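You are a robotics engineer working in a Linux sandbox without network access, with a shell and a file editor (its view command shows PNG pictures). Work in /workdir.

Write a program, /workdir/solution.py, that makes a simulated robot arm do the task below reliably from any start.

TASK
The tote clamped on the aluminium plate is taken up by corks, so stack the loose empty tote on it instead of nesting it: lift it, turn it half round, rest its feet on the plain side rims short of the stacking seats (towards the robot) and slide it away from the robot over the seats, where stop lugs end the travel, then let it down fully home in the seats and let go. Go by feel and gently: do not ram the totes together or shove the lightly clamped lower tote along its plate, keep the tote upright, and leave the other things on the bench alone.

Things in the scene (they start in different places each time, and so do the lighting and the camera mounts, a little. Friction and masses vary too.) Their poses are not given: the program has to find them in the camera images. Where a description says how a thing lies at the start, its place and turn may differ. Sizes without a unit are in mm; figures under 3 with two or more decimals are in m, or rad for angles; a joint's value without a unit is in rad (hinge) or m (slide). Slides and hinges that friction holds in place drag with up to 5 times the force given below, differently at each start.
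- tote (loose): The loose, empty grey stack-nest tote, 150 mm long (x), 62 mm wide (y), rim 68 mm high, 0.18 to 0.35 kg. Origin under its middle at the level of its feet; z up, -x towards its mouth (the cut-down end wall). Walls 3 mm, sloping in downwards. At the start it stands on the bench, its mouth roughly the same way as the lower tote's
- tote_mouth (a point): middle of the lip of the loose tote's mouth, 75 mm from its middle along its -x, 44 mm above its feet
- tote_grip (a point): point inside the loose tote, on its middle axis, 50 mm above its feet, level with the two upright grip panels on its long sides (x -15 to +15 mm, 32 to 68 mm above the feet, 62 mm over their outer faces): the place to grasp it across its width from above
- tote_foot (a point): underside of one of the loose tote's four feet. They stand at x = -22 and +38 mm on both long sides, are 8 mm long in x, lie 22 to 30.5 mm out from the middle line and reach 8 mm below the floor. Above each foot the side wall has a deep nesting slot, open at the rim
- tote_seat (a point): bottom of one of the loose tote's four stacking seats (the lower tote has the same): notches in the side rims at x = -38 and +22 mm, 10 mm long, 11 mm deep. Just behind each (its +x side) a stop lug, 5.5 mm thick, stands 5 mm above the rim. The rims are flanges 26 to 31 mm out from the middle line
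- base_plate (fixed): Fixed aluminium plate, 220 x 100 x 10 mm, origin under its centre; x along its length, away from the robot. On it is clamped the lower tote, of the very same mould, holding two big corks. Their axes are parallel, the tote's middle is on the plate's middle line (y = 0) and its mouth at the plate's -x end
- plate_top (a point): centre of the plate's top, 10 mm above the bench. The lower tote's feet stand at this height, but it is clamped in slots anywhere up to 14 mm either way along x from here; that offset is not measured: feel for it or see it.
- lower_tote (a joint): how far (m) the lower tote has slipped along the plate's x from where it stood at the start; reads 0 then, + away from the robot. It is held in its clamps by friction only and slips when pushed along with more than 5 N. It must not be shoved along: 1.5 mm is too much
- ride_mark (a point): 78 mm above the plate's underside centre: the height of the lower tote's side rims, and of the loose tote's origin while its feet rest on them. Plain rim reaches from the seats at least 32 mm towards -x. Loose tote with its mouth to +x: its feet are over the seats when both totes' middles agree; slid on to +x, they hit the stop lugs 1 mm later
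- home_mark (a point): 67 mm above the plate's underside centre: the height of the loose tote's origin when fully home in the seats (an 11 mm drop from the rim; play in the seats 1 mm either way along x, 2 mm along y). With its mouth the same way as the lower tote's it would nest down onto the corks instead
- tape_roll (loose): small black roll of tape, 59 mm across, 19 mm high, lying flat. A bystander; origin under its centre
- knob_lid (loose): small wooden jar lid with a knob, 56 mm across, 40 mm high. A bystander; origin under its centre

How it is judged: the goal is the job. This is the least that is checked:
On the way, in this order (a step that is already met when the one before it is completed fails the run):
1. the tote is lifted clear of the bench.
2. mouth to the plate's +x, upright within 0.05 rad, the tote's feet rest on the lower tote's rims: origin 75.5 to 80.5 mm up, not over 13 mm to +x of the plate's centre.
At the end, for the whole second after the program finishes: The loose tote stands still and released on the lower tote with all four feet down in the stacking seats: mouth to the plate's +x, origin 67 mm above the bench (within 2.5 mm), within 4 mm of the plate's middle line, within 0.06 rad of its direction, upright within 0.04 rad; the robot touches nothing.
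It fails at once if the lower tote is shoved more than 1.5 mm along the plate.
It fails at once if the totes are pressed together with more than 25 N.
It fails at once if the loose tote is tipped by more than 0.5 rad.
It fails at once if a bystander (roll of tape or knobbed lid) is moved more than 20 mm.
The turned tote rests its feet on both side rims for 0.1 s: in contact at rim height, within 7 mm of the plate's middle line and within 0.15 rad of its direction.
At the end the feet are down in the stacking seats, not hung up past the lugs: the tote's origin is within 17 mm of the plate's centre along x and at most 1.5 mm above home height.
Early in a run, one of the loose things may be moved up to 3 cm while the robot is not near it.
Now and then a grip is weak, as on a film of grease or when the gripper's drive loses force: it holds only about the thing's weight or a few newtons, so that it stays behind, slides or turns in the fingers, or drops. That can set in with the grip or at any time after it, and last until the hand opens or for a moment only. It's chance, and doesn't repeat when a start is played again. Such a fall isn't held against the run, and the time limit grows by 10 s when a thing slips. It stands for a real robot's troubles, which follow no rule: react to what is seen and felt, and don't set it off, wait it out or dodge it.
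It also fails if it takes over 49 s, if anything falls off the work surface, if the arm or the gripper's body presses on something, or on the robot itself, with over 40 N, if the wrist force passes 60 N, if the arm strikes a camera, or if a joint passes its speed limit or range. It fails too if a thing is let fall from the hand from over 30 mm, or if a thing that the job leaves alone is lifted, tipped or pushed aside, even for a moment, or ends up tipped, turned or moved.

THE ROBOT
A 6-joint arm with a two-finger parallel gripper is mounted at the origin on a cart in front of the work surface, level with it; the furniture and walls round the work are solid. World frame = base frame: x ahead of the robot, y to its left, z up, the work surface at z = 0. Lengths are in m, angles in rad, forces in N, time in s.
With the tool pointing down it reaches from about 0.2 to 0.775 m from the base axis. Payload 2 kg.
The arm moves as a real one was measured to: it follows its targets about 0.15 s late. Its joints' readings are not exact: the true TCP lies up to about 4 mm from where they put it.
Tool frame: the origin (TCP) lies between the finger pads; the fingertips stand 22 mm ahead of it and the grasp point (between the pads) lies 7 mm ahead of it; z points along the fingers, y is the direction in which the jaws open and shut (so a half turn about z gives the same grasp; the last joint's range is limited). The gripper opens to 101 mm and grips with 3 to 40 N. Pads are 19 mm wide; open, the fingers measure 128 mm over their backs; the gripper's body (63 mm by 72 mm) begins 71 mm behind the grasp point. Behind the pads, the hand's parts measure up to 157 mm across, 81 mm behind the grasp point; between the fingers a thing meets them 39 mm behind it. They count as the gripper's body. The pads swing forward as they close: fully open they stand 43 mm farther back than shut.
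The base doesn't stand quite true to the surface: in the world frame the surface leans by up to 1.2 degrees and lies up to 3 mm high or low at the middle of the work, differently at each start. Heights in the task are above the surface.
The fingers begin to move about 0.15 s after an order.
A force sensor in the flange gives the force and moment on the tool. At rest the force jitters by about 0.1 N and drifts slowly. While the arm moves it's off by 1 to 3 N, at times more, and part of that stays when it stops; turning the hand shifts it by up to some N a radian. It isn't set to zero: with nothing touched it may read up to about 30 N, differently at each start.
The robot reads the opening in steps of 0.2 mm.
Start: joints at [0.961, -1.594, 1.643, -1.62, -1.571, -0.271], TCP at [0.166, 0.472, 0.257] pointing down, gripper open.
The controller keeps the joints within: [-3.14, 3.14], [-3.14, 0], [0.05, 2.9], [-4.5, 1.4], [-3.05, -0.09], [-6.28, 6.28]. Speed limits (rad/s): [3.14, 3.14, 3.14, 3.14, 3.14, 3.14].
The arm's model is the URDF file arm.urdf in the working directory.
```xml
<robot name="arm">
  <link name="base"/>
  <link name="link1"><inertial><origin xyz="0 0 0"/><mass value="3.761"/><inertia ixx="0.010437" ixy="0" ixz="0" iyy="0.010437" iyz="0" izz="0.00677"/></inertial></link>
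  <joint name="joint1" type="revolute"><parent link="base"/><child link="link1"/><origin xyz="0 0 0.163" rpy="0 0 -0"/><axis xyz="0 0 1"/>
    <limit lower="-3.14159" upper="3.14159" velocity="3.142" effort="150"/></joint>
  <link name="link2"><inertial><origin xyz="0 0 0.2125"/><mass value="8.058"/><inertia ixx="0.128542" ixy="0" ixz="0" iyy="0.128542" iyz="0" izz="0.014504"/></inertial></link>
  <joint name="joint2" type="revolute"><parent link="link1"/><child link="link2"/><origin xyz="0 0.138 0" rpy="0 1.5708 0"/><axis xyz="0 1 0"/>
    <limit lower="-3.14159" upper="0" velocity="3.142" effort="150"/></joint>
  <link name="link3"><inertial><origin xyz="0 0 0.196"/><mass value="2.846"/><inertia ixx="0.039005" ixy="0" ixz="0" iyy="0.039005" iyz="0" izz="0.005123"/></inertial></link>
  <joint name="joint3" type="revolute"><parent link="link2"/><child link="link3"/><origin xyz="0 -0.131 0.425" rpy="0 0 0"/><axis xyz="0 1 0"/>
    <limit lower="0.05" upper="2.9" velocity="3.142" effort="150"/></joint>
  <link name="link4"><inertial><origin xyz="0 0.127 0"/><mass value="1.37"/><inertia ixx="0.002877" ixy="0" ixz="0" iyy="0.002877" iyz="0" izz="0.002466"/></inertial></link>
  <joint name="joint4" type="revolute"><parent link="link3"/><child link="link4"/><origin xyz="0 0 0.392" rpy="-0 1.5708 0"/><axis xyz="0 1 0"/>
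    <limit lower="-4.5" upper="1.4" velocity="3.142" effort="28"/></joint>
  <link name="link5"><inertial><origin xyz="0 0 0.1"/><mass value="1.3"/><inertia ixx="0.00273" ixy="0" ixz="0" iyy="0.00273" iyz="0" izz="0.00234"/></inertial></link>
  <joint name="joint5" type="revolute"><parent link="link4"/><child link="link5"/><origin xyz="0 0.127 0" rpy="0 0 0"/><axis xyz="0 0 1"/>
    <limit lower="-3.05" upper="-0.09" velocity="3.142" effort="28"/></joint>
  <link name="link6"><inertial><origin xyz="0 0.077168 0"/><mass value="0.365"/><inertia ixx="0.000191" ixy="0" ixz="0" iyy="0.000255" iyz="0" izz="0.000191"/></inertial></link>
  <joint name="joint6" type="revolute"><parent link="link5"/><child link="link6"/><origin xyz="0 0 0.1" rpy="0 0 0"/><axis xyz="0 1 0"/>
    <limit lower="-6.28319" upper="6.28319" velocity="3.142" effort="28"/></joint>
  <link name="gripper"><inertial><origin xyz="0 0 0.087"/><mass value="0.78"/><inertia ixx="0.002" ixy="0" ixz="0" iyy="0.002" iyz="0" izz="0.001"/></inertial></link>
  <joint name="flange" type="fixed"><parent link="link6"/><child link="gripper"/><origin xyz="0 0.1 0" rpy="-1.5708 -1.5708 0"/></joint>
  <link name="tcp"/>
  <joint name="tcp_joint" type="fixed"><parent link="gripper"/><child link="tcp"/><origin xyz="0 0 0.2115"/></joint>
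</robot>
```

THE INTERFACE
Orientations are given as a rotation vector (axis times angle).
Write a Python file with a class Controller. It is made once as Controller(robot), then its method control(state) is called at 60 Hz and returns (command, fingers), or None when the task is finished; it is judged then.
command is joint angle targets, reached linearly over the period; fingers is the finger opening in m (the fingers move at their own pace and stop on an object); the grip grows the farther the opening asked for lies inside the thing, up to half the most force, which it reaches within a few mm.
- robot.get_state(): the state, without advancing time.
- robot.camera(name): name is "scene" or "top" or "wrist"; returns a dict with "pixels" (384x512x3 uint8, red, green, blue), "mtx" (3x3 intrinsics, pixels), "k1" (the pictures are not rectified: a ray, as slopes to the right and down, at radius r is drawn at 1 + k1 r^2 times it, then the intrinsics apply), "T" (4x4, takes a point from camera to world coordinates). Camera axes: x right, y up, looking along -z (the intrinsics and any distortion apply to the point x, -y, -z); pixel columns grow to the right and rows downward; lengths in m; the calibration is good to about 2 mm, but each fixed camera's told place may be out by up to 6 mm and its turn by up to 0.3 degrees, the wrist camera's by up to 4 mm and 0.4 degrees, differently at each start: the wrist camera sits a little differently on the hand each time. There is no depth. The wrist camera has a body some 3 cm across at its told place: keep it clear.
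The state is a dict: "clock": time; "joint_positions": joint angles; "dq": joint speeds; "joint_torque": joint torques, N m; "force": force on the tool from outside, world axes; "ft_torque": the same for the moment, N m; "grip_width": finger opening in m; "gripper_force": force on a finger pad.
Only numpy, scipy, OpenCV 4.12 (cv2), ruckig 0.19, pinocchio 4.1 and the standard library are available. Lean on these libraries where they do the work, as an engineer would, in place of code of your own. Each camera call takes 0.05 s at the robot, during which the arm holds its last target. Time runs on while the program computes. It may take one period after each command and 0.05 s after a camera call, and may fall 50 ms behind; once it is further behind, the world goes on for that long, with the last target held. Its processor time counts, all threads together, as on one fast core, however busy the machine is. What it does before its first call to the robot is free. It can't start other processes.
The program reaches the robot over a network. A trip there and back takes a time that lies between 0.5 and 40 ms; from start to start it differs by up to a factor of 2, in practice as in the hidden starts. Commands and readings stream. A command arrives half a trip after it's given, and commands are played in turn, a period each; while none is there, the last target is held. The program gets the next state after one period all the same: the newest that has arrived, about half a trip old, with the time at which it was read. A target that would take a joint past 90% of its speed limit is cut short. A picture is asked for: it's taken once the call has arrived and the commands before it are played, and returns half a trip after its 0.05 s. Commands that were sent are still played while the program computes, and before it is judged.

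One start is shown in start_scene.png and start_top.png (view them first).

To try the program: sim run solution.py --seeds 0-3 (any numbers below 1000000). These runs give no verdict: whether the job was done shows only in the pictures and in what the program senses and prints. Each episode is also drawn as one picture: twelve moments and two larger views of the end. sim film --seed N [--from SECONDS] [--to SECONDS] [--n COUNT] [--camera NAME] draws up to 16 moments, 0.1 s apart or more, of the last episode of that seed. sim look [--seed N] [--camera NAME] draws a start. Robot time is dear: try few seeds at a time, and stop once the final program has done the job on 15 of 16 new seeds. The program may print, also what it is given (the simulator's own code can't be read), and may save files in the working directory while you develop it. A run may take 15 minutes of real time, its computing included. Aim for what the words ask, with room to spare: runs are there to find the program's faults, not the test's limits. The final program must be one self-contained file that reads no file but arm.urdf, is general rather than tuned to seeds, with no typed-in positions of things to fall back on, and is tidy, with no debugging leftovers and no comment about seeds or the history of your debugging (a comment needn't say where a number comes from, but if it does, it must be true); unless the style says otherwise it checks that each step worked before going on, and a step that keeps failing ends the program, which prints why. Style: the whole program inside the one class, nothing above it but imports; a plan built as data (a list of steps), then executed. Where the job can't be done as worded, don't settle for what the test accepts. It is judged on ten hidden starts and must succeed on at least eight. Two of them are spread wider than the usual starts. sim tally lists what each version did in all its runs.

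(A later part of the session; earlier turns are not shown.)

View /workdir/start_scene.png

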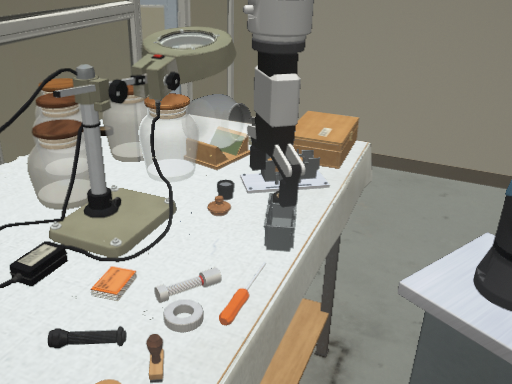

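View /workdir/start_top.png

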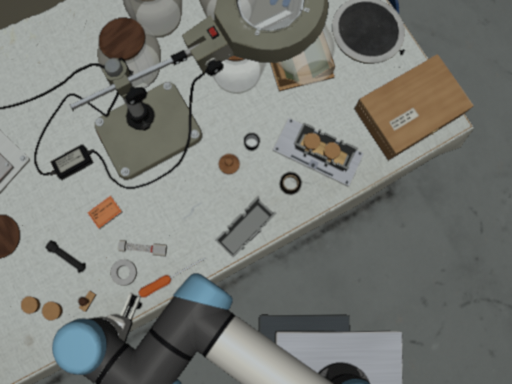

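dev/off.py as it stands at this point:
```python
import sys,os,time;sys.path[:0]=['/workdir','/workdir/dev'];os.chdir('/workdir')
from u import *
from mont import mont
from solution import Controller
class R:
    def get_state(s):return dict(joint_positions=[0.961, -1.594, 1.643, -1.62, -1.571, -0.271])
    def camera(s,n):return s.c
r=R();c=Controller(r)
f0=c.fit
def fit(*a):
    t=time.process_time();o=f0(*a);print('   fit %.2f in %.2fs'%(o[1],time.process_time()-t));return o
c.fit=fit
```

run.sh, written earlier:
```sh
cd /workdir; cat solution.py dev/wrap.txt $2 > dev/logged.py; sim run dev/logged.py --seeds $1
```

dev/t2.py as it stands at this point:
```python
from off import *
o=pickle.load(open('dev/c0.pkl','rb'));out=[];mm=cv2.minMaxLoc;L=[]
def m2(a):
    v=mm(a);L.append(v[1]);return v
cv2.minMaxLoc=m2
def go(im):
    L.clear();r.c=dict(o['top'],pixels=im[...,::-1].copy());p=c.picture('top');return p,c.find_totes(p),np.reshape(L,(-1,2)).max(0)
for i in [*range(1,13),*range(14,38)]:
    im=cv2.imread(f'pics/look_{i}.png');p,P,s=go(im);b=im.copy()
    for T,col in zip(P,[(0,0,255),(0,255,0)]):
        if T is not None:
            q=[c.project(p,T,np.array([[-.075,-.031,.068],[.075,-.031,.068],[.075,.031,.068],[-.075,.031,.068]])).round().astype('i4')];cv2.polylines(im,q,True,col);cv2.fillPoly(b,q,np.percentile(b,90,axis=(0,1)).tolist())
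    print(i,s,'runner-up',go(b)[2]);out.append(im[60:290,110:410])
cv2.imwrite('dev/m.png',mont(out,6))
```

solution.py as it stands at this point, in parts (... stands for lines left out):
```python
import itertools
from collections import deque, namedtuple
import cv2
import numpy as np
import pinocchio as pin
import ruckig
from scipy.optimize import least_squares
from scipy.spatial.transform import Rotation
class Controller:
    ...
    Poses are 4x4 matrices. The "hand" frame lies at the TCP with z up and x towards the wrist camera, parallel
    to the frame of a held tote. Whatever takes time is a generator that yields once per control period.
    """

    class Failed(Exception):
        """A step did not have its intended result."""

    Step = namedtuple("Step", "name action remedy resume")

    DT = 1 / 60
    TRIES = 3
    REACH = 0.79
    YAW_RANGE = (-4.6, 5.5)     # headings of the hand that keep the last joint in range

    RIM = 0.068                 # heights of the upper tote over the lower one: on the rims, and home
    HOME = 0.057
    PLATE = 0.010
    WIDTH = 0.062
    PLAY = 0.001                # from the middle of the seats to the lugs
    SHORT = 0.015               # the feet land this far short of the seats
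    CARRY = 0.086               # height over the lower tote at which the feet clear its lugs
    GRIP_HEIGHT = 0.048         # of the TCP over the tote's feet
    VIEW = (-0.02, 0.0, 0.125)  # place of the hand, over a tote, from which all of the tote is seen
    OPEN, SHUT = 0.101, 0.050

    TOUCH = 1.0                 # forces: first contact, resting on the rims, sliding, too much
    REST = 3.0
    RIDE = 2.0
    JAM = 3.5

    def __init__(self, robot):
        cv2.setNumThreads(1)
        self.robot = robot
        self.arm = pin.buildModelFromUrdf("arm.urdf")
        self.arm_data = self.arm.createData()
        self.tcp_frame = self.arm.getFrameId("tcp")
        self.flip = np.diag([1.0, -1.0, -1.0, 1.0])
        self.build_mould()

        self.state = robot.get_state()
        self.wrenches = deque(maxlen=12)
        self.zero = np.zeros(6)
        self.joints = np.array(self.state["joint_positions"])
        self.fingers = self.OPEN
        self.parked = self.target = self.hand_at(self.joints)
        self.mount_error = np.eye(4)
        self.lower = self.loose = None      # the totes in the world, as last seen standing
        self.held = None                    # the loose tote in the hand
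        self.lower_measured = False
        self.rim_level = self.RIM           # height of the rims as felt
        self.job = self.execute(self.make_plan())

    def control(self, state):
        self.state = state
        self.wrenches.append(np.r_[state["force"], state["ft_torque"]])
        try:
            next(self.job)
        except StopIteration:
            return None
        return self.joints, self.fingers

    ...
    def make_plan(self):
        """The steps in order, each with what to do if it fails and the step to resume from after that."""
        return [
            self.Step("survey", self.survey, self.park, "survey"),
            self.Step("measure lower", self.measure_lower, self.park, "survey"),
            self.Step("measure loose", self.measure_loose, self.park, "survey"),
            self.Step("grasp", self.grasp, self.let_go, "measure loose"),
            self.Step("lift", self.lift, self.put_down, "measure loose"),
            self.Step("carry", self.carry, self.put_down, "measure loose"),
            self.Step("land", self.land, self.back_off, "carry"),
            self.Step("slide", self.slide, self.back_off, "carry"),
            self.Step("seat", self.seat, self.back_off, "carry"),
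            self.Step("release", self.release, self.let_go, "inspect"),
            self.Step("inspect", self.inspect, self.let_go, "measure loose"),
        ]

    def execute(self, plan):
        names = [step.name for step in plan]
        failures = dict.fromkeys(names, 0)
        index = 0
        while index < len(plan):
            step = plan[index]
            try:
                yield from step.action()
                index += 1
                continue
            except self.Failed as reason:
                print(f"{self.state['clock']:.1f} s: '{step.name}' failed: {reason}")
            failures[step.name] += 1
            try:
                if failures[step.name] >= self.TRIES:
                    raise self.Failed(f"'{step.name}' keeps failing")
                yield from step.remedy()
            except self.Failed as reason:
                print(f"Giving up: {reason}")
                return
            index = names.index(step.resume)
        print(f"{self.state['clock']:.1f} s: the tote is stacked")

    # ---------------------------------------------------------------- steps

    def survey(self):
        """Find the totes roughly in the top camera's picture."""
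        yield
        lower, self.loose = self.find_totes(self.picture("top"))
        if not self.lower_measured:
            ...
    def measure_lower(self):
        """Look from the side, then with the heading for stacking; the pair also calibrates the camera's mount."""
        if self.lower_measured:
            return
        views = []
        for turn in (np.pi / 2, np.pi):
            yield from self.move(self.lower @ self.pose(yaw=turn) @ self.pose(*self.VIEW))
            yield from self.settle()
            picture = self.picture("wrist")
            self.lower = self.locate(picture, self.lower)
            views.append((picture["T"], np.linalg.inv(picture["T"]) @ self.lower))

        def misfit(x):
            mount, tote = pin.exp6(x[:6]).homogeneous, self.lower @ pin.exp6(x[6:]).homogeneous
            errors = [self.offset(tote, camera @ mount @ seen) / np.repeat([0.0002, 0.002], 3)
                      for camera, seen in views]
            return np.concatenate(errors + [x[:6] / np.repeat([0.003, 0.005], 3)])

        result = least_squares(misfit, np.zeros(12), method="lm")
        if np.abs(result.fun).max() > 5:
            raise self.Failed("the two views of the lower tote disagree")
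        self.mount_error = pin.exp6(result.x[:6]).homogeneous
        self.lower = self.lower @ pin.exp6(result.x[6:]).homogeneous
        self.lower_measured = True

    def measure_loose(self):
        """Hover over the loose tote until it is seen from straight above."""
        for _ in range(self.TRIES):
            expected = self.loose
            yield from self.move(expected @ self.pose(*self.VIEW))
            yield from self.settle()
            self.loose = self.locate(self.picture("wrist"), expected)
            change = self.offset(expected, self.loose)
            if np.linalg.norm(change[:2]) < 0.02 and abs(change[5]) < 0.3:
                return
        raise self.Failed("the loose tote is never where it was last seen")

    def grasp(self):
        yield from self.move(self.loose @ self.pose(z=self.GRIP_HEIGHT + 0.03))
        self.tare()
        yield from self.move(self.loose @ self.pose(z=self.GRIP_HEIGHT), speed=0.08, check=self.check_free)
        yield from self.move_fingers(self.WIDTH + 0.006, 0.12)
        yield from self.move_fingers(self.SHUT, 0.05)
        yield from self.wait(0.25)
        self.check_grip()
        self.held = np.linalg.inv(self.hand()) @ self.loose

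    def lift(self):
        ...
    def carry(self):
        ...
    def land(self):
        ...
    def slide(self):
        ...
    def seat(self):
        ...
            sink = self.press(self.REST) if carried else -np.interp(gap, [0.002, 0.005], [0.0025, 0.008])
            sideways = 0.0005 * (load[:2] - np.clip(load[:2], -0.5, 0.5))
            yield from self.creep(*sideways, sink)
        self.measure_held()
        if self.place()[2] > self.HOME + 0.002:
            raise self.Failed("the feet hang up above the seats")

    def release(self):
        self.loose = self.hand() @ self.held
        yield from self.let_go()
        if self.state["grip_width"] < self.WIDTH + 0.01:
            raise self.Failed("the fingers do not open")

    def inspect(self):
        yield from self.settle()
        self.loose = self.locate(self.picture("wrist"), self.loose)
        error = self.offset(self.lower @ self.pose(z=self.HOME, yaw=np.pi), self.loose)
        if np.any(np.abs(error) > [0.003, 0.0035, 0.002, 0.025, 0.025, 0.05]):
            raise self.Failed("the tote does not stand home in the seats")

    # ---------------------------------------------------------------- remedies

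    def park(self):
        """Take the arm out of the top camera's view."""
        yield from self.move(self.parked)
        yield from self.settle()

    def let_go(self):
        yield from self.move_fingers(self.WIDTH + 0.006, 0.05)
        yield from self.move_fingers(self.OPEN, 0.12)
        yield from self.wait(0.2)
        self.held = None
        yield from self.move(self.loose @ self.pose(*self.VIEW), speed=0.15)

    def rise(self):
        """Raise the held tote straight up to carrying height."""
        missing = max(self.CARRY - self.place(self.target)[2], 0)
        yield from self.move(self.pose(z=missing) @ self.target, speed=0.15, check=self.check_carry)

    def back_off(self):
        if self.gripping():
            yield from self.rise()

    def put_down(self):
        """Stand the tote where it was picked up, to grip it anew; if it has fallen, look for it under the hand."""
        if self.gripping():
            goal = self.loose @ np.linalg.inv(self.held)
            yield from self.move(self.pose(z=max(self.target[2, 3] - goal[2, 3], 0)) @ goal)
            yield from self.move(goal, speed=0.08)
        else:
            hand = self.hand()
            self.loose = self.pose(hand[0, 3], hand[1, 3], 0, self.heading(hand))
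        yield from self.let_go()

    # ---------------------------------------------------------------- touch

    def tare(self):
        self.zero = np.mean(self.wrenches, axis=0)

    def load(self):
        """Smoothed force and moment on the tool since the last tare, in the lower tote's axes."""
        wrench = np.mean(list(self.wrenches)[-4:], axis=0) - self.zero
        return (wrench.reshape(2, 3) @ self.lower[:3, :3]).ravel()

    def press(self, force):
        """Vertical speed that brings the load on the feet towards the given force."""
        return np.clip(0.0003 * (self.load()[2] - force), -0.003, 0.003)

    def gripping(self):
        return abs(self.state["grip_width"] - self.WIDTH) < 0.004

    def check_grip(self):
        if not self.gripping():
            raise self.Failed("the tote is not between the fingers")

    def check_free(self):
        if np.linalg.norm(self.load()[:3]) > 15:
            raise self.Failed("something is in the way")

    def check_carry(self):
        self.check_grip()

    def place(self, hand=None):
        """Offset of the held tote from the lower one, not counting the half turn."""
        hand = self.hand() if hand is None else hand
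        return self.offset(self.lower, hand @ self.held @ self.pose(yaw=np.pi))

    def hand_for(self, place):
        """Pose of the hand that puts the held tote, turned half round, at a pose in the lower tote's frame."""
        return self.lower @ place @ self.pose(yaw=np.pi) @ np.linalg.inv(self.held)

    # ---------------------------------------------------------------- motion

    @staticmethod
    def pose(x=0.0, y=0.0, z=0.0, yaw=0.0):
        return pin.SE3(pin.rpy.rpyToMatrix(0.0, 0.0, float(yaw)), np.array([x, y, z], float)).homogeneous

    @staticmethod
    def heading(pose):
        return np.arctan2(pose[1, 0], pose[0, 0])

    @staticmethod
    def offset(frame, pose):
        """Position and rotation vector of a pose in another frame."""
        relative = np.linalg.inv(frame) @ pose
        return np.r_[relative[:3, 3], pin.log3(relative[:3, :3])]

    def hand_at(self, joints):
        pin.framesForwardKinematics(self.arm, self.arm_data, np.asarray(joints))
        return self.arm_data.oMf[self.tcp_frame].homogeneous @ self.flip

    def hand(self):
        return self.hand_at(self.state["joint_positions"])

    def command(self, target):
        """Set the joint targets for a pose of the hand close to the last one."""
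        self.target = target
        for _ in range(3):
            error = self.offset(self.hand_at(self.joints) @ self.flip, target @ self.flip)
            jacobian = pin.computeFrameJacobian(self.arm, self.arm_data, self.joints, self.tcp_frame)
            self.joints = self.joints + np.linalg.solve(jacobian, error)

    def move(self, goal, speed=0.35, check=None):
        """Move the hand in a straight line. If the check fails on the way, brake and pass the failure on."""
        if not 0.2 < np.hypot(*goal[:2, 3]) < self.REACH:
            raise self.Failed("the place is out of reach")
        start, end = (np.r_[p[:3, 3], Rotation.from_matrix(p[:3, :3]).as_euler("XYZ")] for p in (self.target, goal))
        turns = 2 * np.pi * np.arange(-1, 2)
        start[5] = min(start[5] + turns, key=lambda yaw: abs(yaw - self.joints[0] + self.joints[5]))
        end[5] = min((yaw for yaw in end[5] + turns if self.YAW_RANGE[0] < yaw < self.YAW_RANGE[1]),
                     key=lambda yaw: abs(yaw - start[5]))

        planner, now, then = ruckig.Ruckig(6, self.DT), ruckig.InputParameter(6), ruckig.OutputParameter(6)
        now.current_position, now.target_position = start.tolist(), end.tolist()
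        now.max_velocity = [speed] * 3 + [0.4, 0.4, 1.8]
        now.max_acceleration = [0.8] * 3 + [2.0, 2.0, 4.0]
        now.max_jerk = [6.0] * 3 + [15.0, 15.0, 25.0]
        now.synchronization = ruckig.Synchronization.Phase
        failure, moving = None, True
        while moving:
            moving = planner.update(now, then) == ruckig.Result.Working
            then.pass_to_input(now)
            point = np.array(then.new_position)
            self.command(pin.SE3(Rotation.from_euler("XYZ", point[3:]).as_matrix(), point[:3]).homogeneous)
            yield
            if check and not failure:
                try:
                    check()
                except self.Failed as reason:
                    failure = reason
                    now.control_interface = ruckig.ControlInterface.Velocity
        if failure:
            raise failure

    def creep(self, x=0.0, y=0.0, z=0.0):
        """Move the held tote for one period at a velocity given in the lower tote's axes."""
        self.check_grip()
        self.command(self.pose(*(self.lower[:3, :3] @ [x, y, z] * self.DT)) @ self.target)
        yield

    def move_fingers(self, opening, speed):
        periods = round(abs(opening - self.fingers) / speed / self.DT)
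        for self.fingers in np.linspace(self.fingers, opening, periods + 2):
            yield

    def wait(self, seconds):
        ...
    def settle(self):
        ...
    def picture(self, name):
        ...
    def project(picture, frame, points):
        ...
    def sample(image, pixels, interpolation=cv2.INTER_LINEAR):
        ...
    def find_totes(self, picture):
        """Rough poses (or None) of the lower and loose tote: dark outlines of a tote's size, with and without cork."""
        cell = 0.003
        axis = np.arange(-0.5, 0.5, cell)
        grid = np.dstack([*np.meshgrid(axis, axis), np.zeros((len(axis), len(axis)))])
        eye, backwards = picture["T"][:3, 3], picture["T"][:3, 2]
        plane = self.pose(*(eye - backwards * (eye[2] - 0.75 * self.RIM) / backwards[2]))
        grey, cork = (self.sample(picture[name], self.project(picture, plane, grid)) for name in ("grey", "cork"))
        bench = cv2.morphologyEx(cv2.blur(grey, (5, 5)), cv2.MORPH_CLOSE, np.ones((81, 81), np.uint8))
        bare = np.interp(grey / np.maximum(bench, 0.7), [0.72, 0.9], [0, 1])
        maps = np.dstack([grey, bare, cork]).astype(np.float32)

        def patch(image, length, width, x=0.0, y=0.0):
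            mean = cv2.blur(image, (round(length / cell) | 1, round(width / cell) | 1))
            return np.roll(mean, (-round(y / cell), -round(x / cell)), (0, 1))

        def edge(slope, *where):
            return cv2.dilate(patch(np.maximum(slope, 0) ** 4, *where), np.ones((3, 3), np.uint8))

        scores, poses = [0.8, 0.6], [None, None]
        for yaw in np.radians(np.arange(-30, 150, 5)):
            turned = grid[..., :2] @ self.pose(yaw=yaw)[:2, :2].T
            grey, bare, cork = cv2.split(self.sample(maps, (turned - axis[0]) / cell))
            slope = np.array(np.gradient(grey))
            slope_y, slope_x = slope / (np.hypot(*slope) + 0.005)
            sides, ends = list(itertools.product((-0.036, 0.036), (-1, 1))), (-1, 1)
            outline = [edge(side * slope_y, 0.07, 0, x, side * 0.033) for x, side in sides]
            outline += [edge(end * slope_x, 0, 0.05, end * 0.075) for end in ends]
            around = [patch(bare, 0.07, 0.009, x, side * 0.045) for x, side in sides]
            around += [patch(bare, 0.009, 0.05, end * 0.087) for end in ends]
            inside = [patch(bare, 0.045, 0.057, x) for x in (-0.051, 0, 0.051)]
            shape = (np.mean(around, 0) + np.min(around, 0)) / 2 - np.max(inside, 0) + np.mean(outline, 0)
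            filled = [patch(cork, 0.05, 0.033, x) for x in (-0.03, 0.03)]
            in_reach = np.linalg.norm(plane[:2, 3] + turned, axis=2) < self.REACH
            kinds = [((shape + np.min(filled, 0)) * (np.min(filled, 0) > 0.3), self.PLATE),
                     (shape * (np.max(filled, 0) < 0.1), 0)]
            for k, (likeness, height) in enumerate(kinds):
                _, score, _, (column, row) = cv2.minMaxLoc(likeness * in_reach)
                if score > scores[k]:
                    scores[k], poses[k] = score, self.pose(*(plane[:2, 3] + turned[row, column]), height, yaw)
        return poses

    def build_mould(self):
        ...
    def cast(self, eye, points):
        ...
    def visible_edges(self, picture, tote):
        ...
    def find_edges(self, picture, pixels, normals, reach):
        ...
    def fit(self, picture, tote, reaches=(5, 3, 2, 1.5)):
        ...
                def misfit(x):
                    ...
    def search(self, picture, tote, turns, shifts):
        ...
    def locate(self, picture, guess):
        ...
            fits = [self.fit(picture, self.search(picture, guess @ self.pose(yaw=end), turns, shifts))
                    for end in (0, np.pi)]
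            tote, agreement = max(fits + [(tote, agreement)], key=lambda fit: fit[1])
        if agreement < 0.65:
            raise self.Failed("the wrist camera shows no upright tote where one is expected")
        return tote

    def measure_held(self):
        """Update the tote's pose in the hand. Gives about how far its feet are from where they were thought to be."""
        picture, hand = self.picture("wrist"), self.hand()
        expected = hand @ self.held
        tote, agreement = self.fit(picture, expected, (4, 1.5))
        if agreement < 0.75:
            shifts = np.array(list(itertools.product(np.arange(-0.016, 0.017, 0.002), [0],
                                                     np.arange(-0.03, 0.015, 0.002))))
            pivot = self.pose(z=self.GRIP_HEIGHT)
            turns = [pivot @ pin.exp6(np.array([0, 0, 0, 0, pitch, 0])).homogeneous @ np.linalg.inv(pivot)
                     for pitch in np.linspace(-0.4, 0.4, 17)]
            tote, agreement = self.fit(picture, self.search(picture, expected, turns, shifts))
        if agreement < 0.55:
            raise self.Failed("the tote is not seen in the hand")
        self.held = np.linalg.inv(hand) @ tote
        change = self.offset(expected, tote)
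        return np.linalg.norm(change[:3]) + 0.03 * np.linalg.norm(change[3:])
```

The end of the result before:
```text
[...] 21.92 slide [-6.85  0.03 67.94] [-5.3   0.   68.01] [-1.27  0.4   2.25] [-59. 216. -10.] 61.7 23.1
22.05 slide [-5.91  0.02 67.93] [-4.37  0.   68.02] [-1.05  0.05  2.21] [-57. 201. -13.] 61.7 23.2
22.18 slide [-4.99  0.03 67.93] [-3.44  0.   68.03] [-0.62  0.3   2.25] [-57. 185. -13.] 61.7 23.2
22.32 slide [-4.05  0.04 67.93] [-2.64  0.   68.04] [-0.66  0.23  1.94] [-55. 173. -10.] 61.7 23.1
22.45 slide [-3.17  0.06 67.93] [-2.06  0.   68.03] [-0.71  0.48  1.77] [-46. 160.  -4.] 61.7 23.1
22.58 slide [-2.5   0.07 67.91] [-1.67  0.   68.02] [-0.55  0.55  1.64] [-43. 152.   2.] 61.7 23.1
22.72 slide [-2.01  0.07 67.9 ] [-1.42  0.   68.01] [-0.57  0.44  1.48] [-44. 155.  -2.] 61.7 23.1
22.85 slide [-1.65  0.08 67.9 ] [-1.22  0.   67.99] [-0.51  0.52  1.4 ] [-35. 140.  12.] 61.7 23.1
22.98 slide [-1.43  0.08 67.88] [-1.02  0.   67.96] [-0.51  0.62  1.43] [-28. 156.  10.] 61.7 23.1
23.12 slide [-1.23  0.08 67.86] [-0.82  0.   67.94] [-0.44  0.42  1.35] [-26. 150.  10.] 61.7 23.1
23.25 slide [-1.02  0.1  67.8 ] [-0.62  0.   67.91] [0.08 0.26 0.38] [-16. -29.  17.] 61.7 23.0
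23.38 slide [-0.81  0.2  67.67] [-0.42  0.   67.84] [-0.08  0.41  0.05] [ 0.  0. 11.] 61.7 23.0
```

```bash
cd /workdir; python3 - <<'E'
s=open('solution.py').read()
def between(a,b,new):
    global s
    i=s.index(a);j=s.index(b,i);s=s[:i]+new+s[j:]
def rep(a,b):
    global s
    assert s.count(a)==1,a;s=s.replace(a,b)
rep('''    Step = namedtuple''','''    class Slipped(Failed):
        """The tote has moved in the fingers, or left them."""

    Step = namedtuple''')
rep("CARRY = 0.086               # height over the lower tote at which the feet clear its lugs","CARRY = 0.105               # height over the lower tote that clears its lugs even if the tote sags in the grip")
between("    TOUCH = 1.0","    def __init__",'''    FLANGE = 0.2115             # from the TCP up to the force sensor

    TOUCH = 1.2                 # force that counts as contact
    REST = 2.7                  # load kept on the feet, about the tote's weight
    JAM = 3.5                   # most drag allowed along the plate
    FIRM = 10.0                 # least pad force of a sound grip

''')
rep('''        """The steps in order, each with what to do if it fails and the step to resume from after that."""''','''        """The steps in order, each with what to do if it fails and the step to resume from after that."""''')
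between("    def execute","    # ---------------------------------------------------------------- steps",'''    def execute(self, plan):
        """Run the plan. After a slip, in whatever step, the tote is put down and gripped anew."""
        names = [step.name for step in plan]
        failures = dict.fromkeys(names, 0)
        index, remedy = 0, None
        while index < len(plan):
            step = plan[index]
            try:
                if remedy:
                    yield from remedy()
                yield from step.action()
                index, remedy = index + 1, None
            except self.Failed as reason:
                print(f"{self.state['clock']:.1f} s: '{step.name}' failed: {reason}")
                failures[step.name] += 1
                if failures[step.name] >= self.TRIES:
                    print(f"Giving up: '{step.name}' keeps failing")
                    return
                if isinstance(reason, self.Slipped):
                    index, remedy = names.index("measure loose"), self.put_down
                else:
                    index, remedy = names.index(step.resume), step.remedy
        print(f"{self.state['clock']:.1f} s: the tote is stacked")

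''')
between("        self.check_grip()\n        self.held = np","    def release",'''        if not self.gripping() or self.state["gripper_force"] < self.FIRM:
            raise self.Failed("the fingers have no firm hold on the grip panels")
        self.held = np.linalg.inv(self.hand()) @ self.loose

    def lift(self):
        """Raise the tote, first a little to see that it comes along, then to carrying height."""
        yield from self.move(self.pose(z=0.012) @ self.target, speed=0.06, check=self.check_grip)
        yield from self.settle()
        self.check_held()
        yield from self.rise()
        yield from self.settle()
        self.check_held()

    def carry(self):
        """Turn the tote and bring it over the plain rims."""
        goal = self.stacked(-self.SHORT, self.CARRY) @ np.linalg.inv(self.held)
        yield from self.move(goal, speed=0.25, check=self.check_grip)
        yield from self.settle()
        self.check_held()

    def land(self):
        """Rest the feet on the rims, short of the seats."""
        grip = self.held
        yield from self.approach(self.stacked(-self.SHORT, self.RIM))
        felt = yield from self.feel_down(self.RIM)
        self.check_held(grip)
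        self.rim_level = self.place()[2]
        if not felt or abs(self.rim_level - self.RIM) > 0.002:
            raise self.Failed("the feet do not rest at the height of the rims")

    def slide(self):
        """Ride along the rims, slowly over the seats, until the lugs push back; then ease off them.

        On the way the tote gives to the rolling moment, so that both rims share the load.
        """
        while True:
            along, _, height = self.place()[:3]
            load, drag = self.load(), -self.side_force()[0]
            stopped = drag > (self.JAM if along < -self.PLAY else min(self.TOUCH + 0.6 * max(load[2], 0), self.JAM))
            ahead = self.place(self.target)[0] - along
            if stopped or along + ahead > self.PLAY + 0.002 or height < self.rim_level - 0.004:
                break
            speed = np.interp(along, [-0.005, -0.002], [0.007, 0.0015])
            roll = np.clip(0.05 * load[3], -0.003, 0.003)
            yield from self.creep(speed, 0.0, self.press(), roll)
        back = self.pose(*(-(ahead + self.PLAY) * self.lower[:3, 0]))
        yield from self.move(back @ self.target, speed=0.01, check=self.check_grip)
        yield from self.settle()
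        slip = self.measure_held()
        along, _, height = self.place()[:3]
        if abs(along) > 2 * self.PLAY or not (stopped or height < self.rim_level - 0.002):
            raise (self.Slipped if slip > self.PLAY else self.Failed)("the feet have not come up to the lugs")

    def seat(self):
        """Let the feet down until the seats carry the tote."""
        yield from self.feel_down(self.rim_level - self.RIM + self.HOME)
        slip = self.measure_held()
        if self.place()[2] > self.HOME + 0.0015:
            raise (self.Slipped if slip > self.PLAY else self.Failed)("the feet hang up above the seats")

''')
between("    def let_go","    # ---------------------------------------------------------------- motion",'''    def let_go(self):
        yield from self.move_fingers(max(self.WIDTH + 0.006, self.fingers), 0.05)
        yield from self.move_fingers(self.OPEN, 0.12)
        yield from self.wait(0.2)
        self.held = None
        yield from self.move(self.view_of(self.loose), speed=0.15)

    def rise(self):
        """Raise the held tote straight up to carrying height."""
        missing = max(self.CARRY - self.place(self.target)[2], 0)
        up = self.pose(*(missing * self.lower[:3, 2]))
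        yield from self.move(up @ self.target, speed=0.15, check=self.check_grip)

    def put_down(self):
        """Stand the tote on the lower one if it is over it, else where it was picked up, and let go."""
        along, across, height = self.place()[:3]
        over_lower = np.hypot(along, across) < 0.04
        if over_lower:
            self.loose = self.stacked(-self.SHORT, self.RIM)
        try:
            self.check_grip()
            if not over_lower or height > self.RIM + 0.005:
                yield from self.approach(self.loose)
                yield from self.feel_down(self.offset(self.lower, self.loose)[2])
            self.loose = self.hand() @ self.held
        except self.Failed:
            x, y = self.last_hold[:2, 3]
            self.loose = self.pose(x, y, self.loose[2, 3], self.heading(self.last_hold))
        yield from self.let_go()

    # ---------------------------------------------------------------- touch

    def approach(self, tote):
        """Bring the held tote to just above a pose, looking at how it sits in the hand on the way."""
        def check_clear():
            self.check_grip()
            self.check_free()

        height = (self.target @ self.held - tote)[2, 3]
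        yield from self.move(self.pose(z=height) @ tote @ np.linalg.inv(self.held), check=self.check_grip)
        self.tare()
        for gap, speed in ((np.clip(height, 0.003, 0.012), 0.1), (0.003, 0.02)):
            yield from self.move(self.pose(z=gap) @ tote @ np.linalg.inv(self.held), speed, check_clear)
            yield from self.settle()
            self.measure_held()
        yield from self.wait(0.2)
        self.tare()

    def feel_down(self, level):
        """Lower the tote, giving way sideways, onto a support expected at a level. Says whether it was felt."""
        carried = 0
        for _ in range(round(6 / self.DT)):
            gap = self.place()[2] - level
            carried = carried + 1 if self.load()[2] > self.TOUCH else 0
            if carried * self.DT > 0.6:
                return True
            if gap < -0.0025:
                break
            sink = self.press() if carried else -np.interp(gap, [0.003, 0.006], [0.0025, 0.008])
            side = self.side_force()
            yield from self.creep(*(0.0003 * (side - np.clip(side, -0.5, 0.5))), sink)
        return False

    def tare(self):
        self.zero = np.mean(self.wrenches, axis=0)

    def load(self):
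        """Smoothed force and moment on the tool since the last tare, in the lower tote's axes."""
        wrench = np.mean(list(self.wrenches)[-4:], axis=0) - self.zero
        return (wrench.reshape(2, 3) @ self.lower[:3, :3]).ravel()

    def side_force(self):
        """Level force on the feet, from the moments, which are steadier than the forces while the arm moves."""
        roll, pitch = self.load()[3:5]
        return np.array([-pitch, roll]) / (self.FLANGE - self.held[2, 3])

    def press(self):
        """Vertical speed that brings the load on the feet towards the resting load."""
        return np.clip(0.0003 * (self.load()[2] - self.REST), -0.003, 0.003)

    def gripping(self):
        return abs(self.state["grip_width"] - self.WIDTH) < 0.004

    def check_grip(self):
        if not self.gripping():
            raise self.Slipped("the tote has left the fingers")

    def check_held(self, grip=None):
        if self.measure_held(grip) > 0.003:
            raise self.Slipped("the tote has slipped in the fingers")

    def check_free(self):
        if np.linalg.norm(self.load()[:3]) > 10:
            raise self.Failed("something is in the way")

    def place(self, hand=None):
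        """Offset of the held tote from the lower one, not counting the half turn."""
        hand = self.hand() if hand is None else hand
        return self.offset(self.lower, hand @ self.held @ self.pose(yaw=np.pi))

    def stacked(self, along, height):
        """Pose of a tote turned half round over the lower one."""
        return self.lower @ self.pose(along, 0.0, height, np.pi)

    def view_of(self, tote, turn=0.0):
        """Upright pose of the hand for looking at a tote."""
        return self.pose(*tote[:3, 3], self.heading(tote) + turn) @ self.pose(*self.VIEW)

''')
rep("self.move(self.lower @ self.pose(yaw=turn) @ self.pose(*self.VIEW))","self.move(self.view_of(self.lower, turn))")
rep("self.move(expected @ self.pose(*self.VIEW))","self.move(self.view_of(expected))")
rep("self.lower @ self.pose(z=self.HOME, yaw=np.pi)","self.stacked(0.0, self.HOME)")
between("    def creep","    def move_fingers",'''    def creep(self, x, y, z, roll=0.0):
        """Move the held tote for one period, at a velocity in the lower tote's axes and rolling about its feet."""
        self.check_grip()
        feet = self.lower @ self.pose(*self.place(self.target)[:3])
        step = pin.exp6(np.array([x, y, z, roll, 0.0, 0.0]) * self.DT).homogeneous
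        self.command(feet @ step @ np.linalg.inv(feet) @ self.target)
        yield

''')
rep('''    def measure_held(self):
        """Update the tote's pose in the hand. Gives about how far its feet are from where they were thought to be."""
''','''    def measure_held(self, grip=None):
        """Update the tote's pose in the hand. Gives about how far its feet have moved from a given or the last one."""
        grip = self.held if grip is None else grip
''')
rep('raise self.Failed("the tote is not seen in the hand")','raise self.Slipped("the tote is not seen in the hand")')
rep("change = self.offset(expected, tote)\n        return","change = self.offset(grip, self.held)\n        return")
rep("        self.lower_measured = False\n","        self.last_hold = None               # the hand when the tote was last felt in it\n        self.lower_measured = False\n")
rep("        try:\n            next(self.job)","        if self.gripping():\n            self.last_hold = self.hand()\n        try:\n            next(self.job)")
rep("np.arange(-30, 150, 5)","np.arange(5, 185, 5)")
rep("0.101, 0.050\n\n","0.101, 0.050\n")
open('solution.py','w').write(s)
E
cat > dev/t3.py <<'E'
exec(open('dev/t2.py').read().replace("[*range(1,13),*range(14,38)]","[1,26,27]").replace("go(b)[2])","go(b)[2],[(c.project(p,T,np.array([0,0,.05])),c.heading(T)) for T in go(b)[1]])"))
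E
python3 dev/t3.py; bash dev/run.sh 1-4
```

```text
seed 1: stopped at 0.00 s: the program stopped with an error, or used up its computing time (0.0 s)
  peaks (forces smoothed over 0.04 s; joint_speed as a share of its limit): {'wrist_N': 0.0, 'joint_speed': 0.0}
  printed:
    Traceback (most recent call last):
      File "/workdir/dev/logged.py", line 678, in __init__
        s.log=[];s.ims=[];s.cur='';s.fits=[];super().__init__(r)
                                             ~~~~~~~~~~~~~~~~^^^
      File "/workdir/dev/logged.py", line 74, in __init__
        self.job = self.execute(self.make_plan())
                                ~~~~~~~~~~~~~~^^
      File "/workdir/dev/logged.py", line 694, in make_plan
        return [w(x) for x in super().make_plan()]
                              ~~~~~~~~~~~~~~~~~^^
      File "/workdir/dev/logged.py", line 98, in make_plan
        self.Step("land", self.land, self.back_off, "carry"),
                                     ^^^^^^^^^^^^^
    AttributeError: 'Controller' object has no attribute 'back_off'
seed 2: stopped at 0.00 s: the program stopped with an error, or used up its computing time (0.0 s)
  peaks (forces smoothed over 0.04 s; joint_speed as a share of its limit): {'wrist_N': 0.0, 'joint_speed': 0.0}
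  printed:
    Traceback (most recent call last):
      File "/workdir/dev/logged.py", line 678, in __init__
        s.log=[];s.ims=[];s.cur='';s.fits=[];super().__init__(r)
                                             ~~~~~~~~~~~~~~~~^^^
      File "/workdir/dev/logged.py", line 74, in __init__
        self.job = self.execute(self.make_plan())
                                ~~~~~~~~~~~~~~^^
      File "/workdir/dev/logged.py", line 694, in make_plan
        return [w(x) for x in super().make_plan()]
                              ~~~~~~~~~~~~~~~~~^^
      File "/workdir/dev/logged.py", line 98, in make_plan
        self.Step("land", self.land, self.back_off, "carry"),
                                     ^^^^^^^^^^^^^
    AttributeError: 'Controller' object has no attribute 'back_off'
seed 3: stopped at 0.00 s: the program stopped with an error, or used up its computing time (0.0 s)
  peaks (forces smoothed over 0.04 s; joint_speed as a share of its limit): {'wrist_N': 0.0, 'joint_speed': 0.0}
  printed:
    Traceback (most recent call last):
      File "/workdir/dev/logged.py", line 678, in __init__
        s.log=[];s.ims=[];s.cur='';s.fits=[];super().__init__(r)
                                             ~~~~~~~~~~~~~~~~^^^
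      File "/workdir/dev/logged.py", line 74, in __init__
        self.job = self.execute(self.make_plan())
                                ~~~~~~~~~~~~~~^^
      File "/workdir/dev/logged.py", line 694, in make_plan
        return [w(x) for x in super().make_plan()]
                              ~~~~~~~~~~~~~~~~~^^
      File "/workdir/dev/logged.py", line 98, in make_plan
        self.Step("land", self.land, self.back_off, "carry"),
                                     ^^^^^^^^^^^^^
    AttributeError: 'Controller' object has no attribute 'back_off'
seed 4: stopped at 0.00 s: the program stopped with an error, or used up its computing time (0.0 s)
  peaks (forces smoothed over 0.04 s; joint_speed as a share of its limit): {'wrist_N': 0.0, 'joint_speed': 0.0}
  printed:
    Traceback (most recent call last):
      File "/workdir/dev/logged.py", line 678, in __init__
        s.log=[];s.ims=[];s.cur='';s.fits=[];super().__init__(r)
                                             ~~~~~~~~~~~~~~~~^^^
      File "/workdir/dev/logged.py", line 74, in __init__
        self.job = self.execute(self.make_plan())
                                ~~~~~~~~~~~~~~^^
      File "/workdir/dev/logged.py", line 694, in make_plan
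        return [w(x) for x in super().make_plan()]
                              ~~~~~~~~~~~~~~~~~^^
      File "/workdir/dev/logged.py", line 98, in make_plan
        self.Step("land", self.land, self.back_off, "carry"),
                                     ^^^^^^^^^^^^^
    AttributeError: 'Controller' object has no attribute 'back_off'
4 run
Traceback (most recent call last):
  File "/workdir/dev/t3.py", line 1, in <module>
    exec(open('dev/t2.py').read().replace("[*range(1,13),*range(14,38)]","[1,26,27]").replace("go(b)[2])","go(b)[2],[(c.project(p,T,np.array([0,0,.05])),c.heading(T)) for T in go(b)[1]])"))
    ~~~~^^^^^^^^^^^^^^^^^^^^^^^^^^^^^^^^^^^^^^^^^^^^^^^^^^^^^^^^^^^^^^^^^^^^^^^^^^^^^^^^^^^^^^^^^^^^^^^^^^^^^^^^^^^^^^^^^^^^^^^^^^^^^^^^^^^^^^^^^^^^^^^^^^^^^^^^^^^^^^^^^^^^^^^^^^^^^^^^^^^^^
  File "<string>", line 1, in <module>
  File "/workdir/dev/off.py", line 8, in <module>
    r=R();c=Controller(r)
            ~~~~~~~~~~^^^
  File "/workdir/solution.py", line 74, in __init__
    self.job = self.execute(self.make_plan())
                            ~~~~~~~~~~~~~~^^
  File "/workdir/solution.py", line 98, in make_plan
    self.Step("land", self.land, self.back_off, "carry"),
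                                 ^^^^^^^^^^^^^
AttributeError: 'Controller' object has no attribute 'back_off'
```

```bash
cd /workdir; sed -i 's/self.back_off/self.rise/' solution.py; python3 - <<'E'
import re
s=open('solution.py').read()
import sys;sys.path.insert(0,'dev')
from off import c
print('missing',{n for n in re.findall(r'self\.(\w+)',s) if not hasattr(c,n)})
E
python3 dev/t3.py && bash dev/run.sh 1
```

```text
missing set()
1 [2.6155 1.6131] runner-up [2.0036 0.7282] [(array([417.6114, 138.5585]), np.float64(2.0943951023931953)), (array([344.5513, 381.9414]), np.float64(1.6580627893946134))]
26 [2.5052 1.0932] runner-up [2.0348 0.8775] [(array([415.0644, 130.5991]), np.float64(2.0943951023931953)), (array([328.1985, 316.1781]), np.float64(1.5707963267948963))]
27 [2.1633 1.7485] runner-up [1.9956 0.6768] [(array([405.9595, 134.55  ]), np.float64(2.0943951023931953)), (array([ 77.6225, 381.8844]), np.float64(1.5707963267948963))]
seed 1: ran (33.12 s, 1.15 s of it while the program computed)
  peaks (forces smoothed over 0.04 s; joint_speed as a share of its limit): {'wrist_N': 3.79, 'joint_speed': 0.74}
  printed:
    log 2_891
    0.0 survey [] 
    5.0 measure lower [0.16 0.93 0.48 0.59 0.91 0.66] mount [ 1.49  2.6   1.13  0.33 -3.28 -1.26] lower [0.56 0.08 0.01 0.01 0.02 1.22]
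    11.2 measure loose [0.   0.66 0.92 0.94] [ 0.51  0.3  -0.   -0.02  0.01 -2.07]
    13.5 grasp [] held [  0.06  -0.03 -48.13  -0.15  -0.19  -0.03] 
    15.7 lift [0.82 0.81] held [ -0.41   0.31 -48.28  -0.74   1.87  -0.13] 
    17.5 carry [0.76] held [ -0.34   0.33 -48.22   0.32   1.49  -0.55] 
    21.7 land [0.78 0.78 0.76] place [-14.99   0.19  67.95  -0.38  -0.42   0.09] load [-0.19 -0.27  2.92 -0.03 -0.06 -0.  ] peak [0.77 1.09 5.44]
    26.7 slide [0.77] place [ 0.14  0.45 66.65  1.6   2.63 -0.63] load [ 0.02  0.18  0.12 -0.    0.    0.  ] peak [1.59 0.61 3.11]
    29.5 seat [0.73 0.73] place [ 0.4   0.31 57.06  0.33  0.37 -0.21] load [ 0.29 -0.08  2.81 -0.02 -0.04 -0.  ] peak [0.53 1.22 5.35]
    31.3 release [] 
    31.7 inspect [0.94] [ 0.29  0.61 56.91 -0.78 -2.54  1.39]
    31.7 s: the tote is stacked
seed 1 drawn, picture: /workdir/pics/film_9_1.png
1 run
```

```bash
cd /workdir; python3 - <<'E'
s=open('solution.py').read()
a=s.index("            in_reach = ");b=s.index("                if score > scores")
s=s[:a]+'''            spilt = np.max([patch(cork, 0.07, 0.009, x, side * 0.045) for x, side in sides], 0)
            distance = np.linalg.norm(plane[:2, 3] + turned, axis=2)
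            in_view = patch(np.float32(grey > 0), 0.17, 0.09) > 0.99
            allowed = in_view & (self.REACH[0] < distance) & (distance < self.REACH[1])
            kinds = [((shape + np.min(filled, 0) - spilt) * (np.min(filled, 0) > 0.3), self.PLATE),
                     (shape * (np.max(filled, 0) < 0.1), 0)]
            for k, (likeness, height) in enumerate(kinds):
                _, score, _, (column, row) = cv2.minMaxLoc(likeness * allowed)
'''+s[b:]
s=s.replace("REACH = 0.79","REACH = (0.2, 0.79)").replace("0.2 < np.hypot(*goal[:2, 3]) < self.REACH:","self.REACH[0] < np.hypot(*goal[:2, 3]) < self.REACH[1]:")
open('solution.py','w').write(s)
E
OPENBLAS_NUM_THREADS=1 python3 dev/t2.py
cat > dev/ov.py <<'E'
from off import *;import glob
out=[]
for a in sys.argv[1:]:
    n,i=a.split(':');ims,log=pickle.load(open(glob.glob(f'dev/logs/{n}_*')[0],'rb'));m=ims[int(i)];r.c=m;p=c.picture('wrist')
    _,T,ag=max(m['fits'],key=lambda f:f[2]);P,N=c.visible_edges(p,T)[:2];uv=c.project(p,T,P);d,f,cl=c.find_edges(p,uv,N,1.5)
    im=cv2.resize((255*(m['pixels'][...,::-1]/255)**.6).astype('u1'),None,fx=3,fy=3,interpolation=cv2.INTER_CUBIC)
    for q,g,k in zip(uv,f&(abs(d)<.6),cl):cv2.circle(im,tuple(np.round(q*3+1).astype(int)),2,(0,255,0) if g else(0,0,255) if k else (255,0,0),-1)
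    im=im[150:950,350:1050].copy();cv2.putText(im,f"{a} {m['step']} {ag:.2f}",(5,25),0,.8,(255,0,255),2);out.append(im)
cv2.imwrite('dev/m.png',mont(out,3))
E
python3 dev/ov.py 2:1 2:2 2:4 2:5 2:9 1:8
```

View /workdir/dev/m.png

```text
1 [2.6155 1.6131] runner-up [1.4051 0.6038]
2 [2.3057 1.7587] runner-up [1.5027 0.7983]
3 [2.4071 1.7434] runner-up [1.4147 0.6273]
4 [2.3057 1.6705] runner-up [1.4371 0.7218]
5 [2.5573 1.7198] runner-up [1.4302 0.698 ]
6 [2.365  1.5798] runner-up [1.5224 0.7354]
7 [2.372  1.6598] runner-up [1.6056 0.6019]
8 [2.4493 1.7391] runner-up [1.7701 0.9197]
9 [2.4842 1.5878] runner-up [1.4994 0.6555]
10 [2.4008 1.0999] runner-up [1.4452 0.706 ]
11 [2.4942 1.7457] runner-up [1.7558 0.661 ]
12 [2.3679 1.7572] runner-up [1.3728 0.6303]
14 [2.6045 1.7754] runner-up [1.4891 0.6421]
15 [2.5328 1.6105] runner-up [1.4107 0.8831]
16 [2.3563 1.7614] runner-up [1.3995 0.7605]
17 [2.2707 1.1149] runner-up [1.6234 0.6995]
18 [2.391  1.6905] runner-up [1.4427 0.7533]
19 [2.4398 1.7436] runner-up [1.5227 0.8414]
20 [2.4516 1.5878] runner-up [1.3698 0.6735]
21 [2.6109 1.5684] runner-up [1.514 0.69 ]
22 [2.439  1.7427] runner-up [1.6365 0.7493]
23 [2.3108 1.5078] runner-up [1.4116 0.7958]
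24 [2.4141 1.6964] runner-up [1.4203 0.7551]
25 [2.5047 1.6319] runner-up [1.4994 0.6147]
26 [2.5052 1.0932] runner-up [1.3549 0.8775]
27 [2.1633 1.7485] runner-up [1.5851 0.6192]
28 [2.4913 1.649 ] runner-up [1.6874 0.7036]
29 [2.327  1.7309] runner-up [1.5394 0.7879]
30 [2.5755 1.7392] runner-up [1.7536 0.682 ]
31 [2.5612 1.8557] runner-up [1.3352 0.6204]
32 [2.4739 1.7646] runner-up [1.4489 0.7156]
33 [2.3892 1.4934] runner-up [1.4811 0.6366]
34 [2.5512 1.5947] runner-up [1.5482 0.6949]
35 [2.4872 1.4916] runner-up [1.5188 0.6307]
36 [2.4484 1.6878] runner-up [1.5585 0.8552]
37 [2.2161 1.3923] runner-up [1.5814 0.7276]
```

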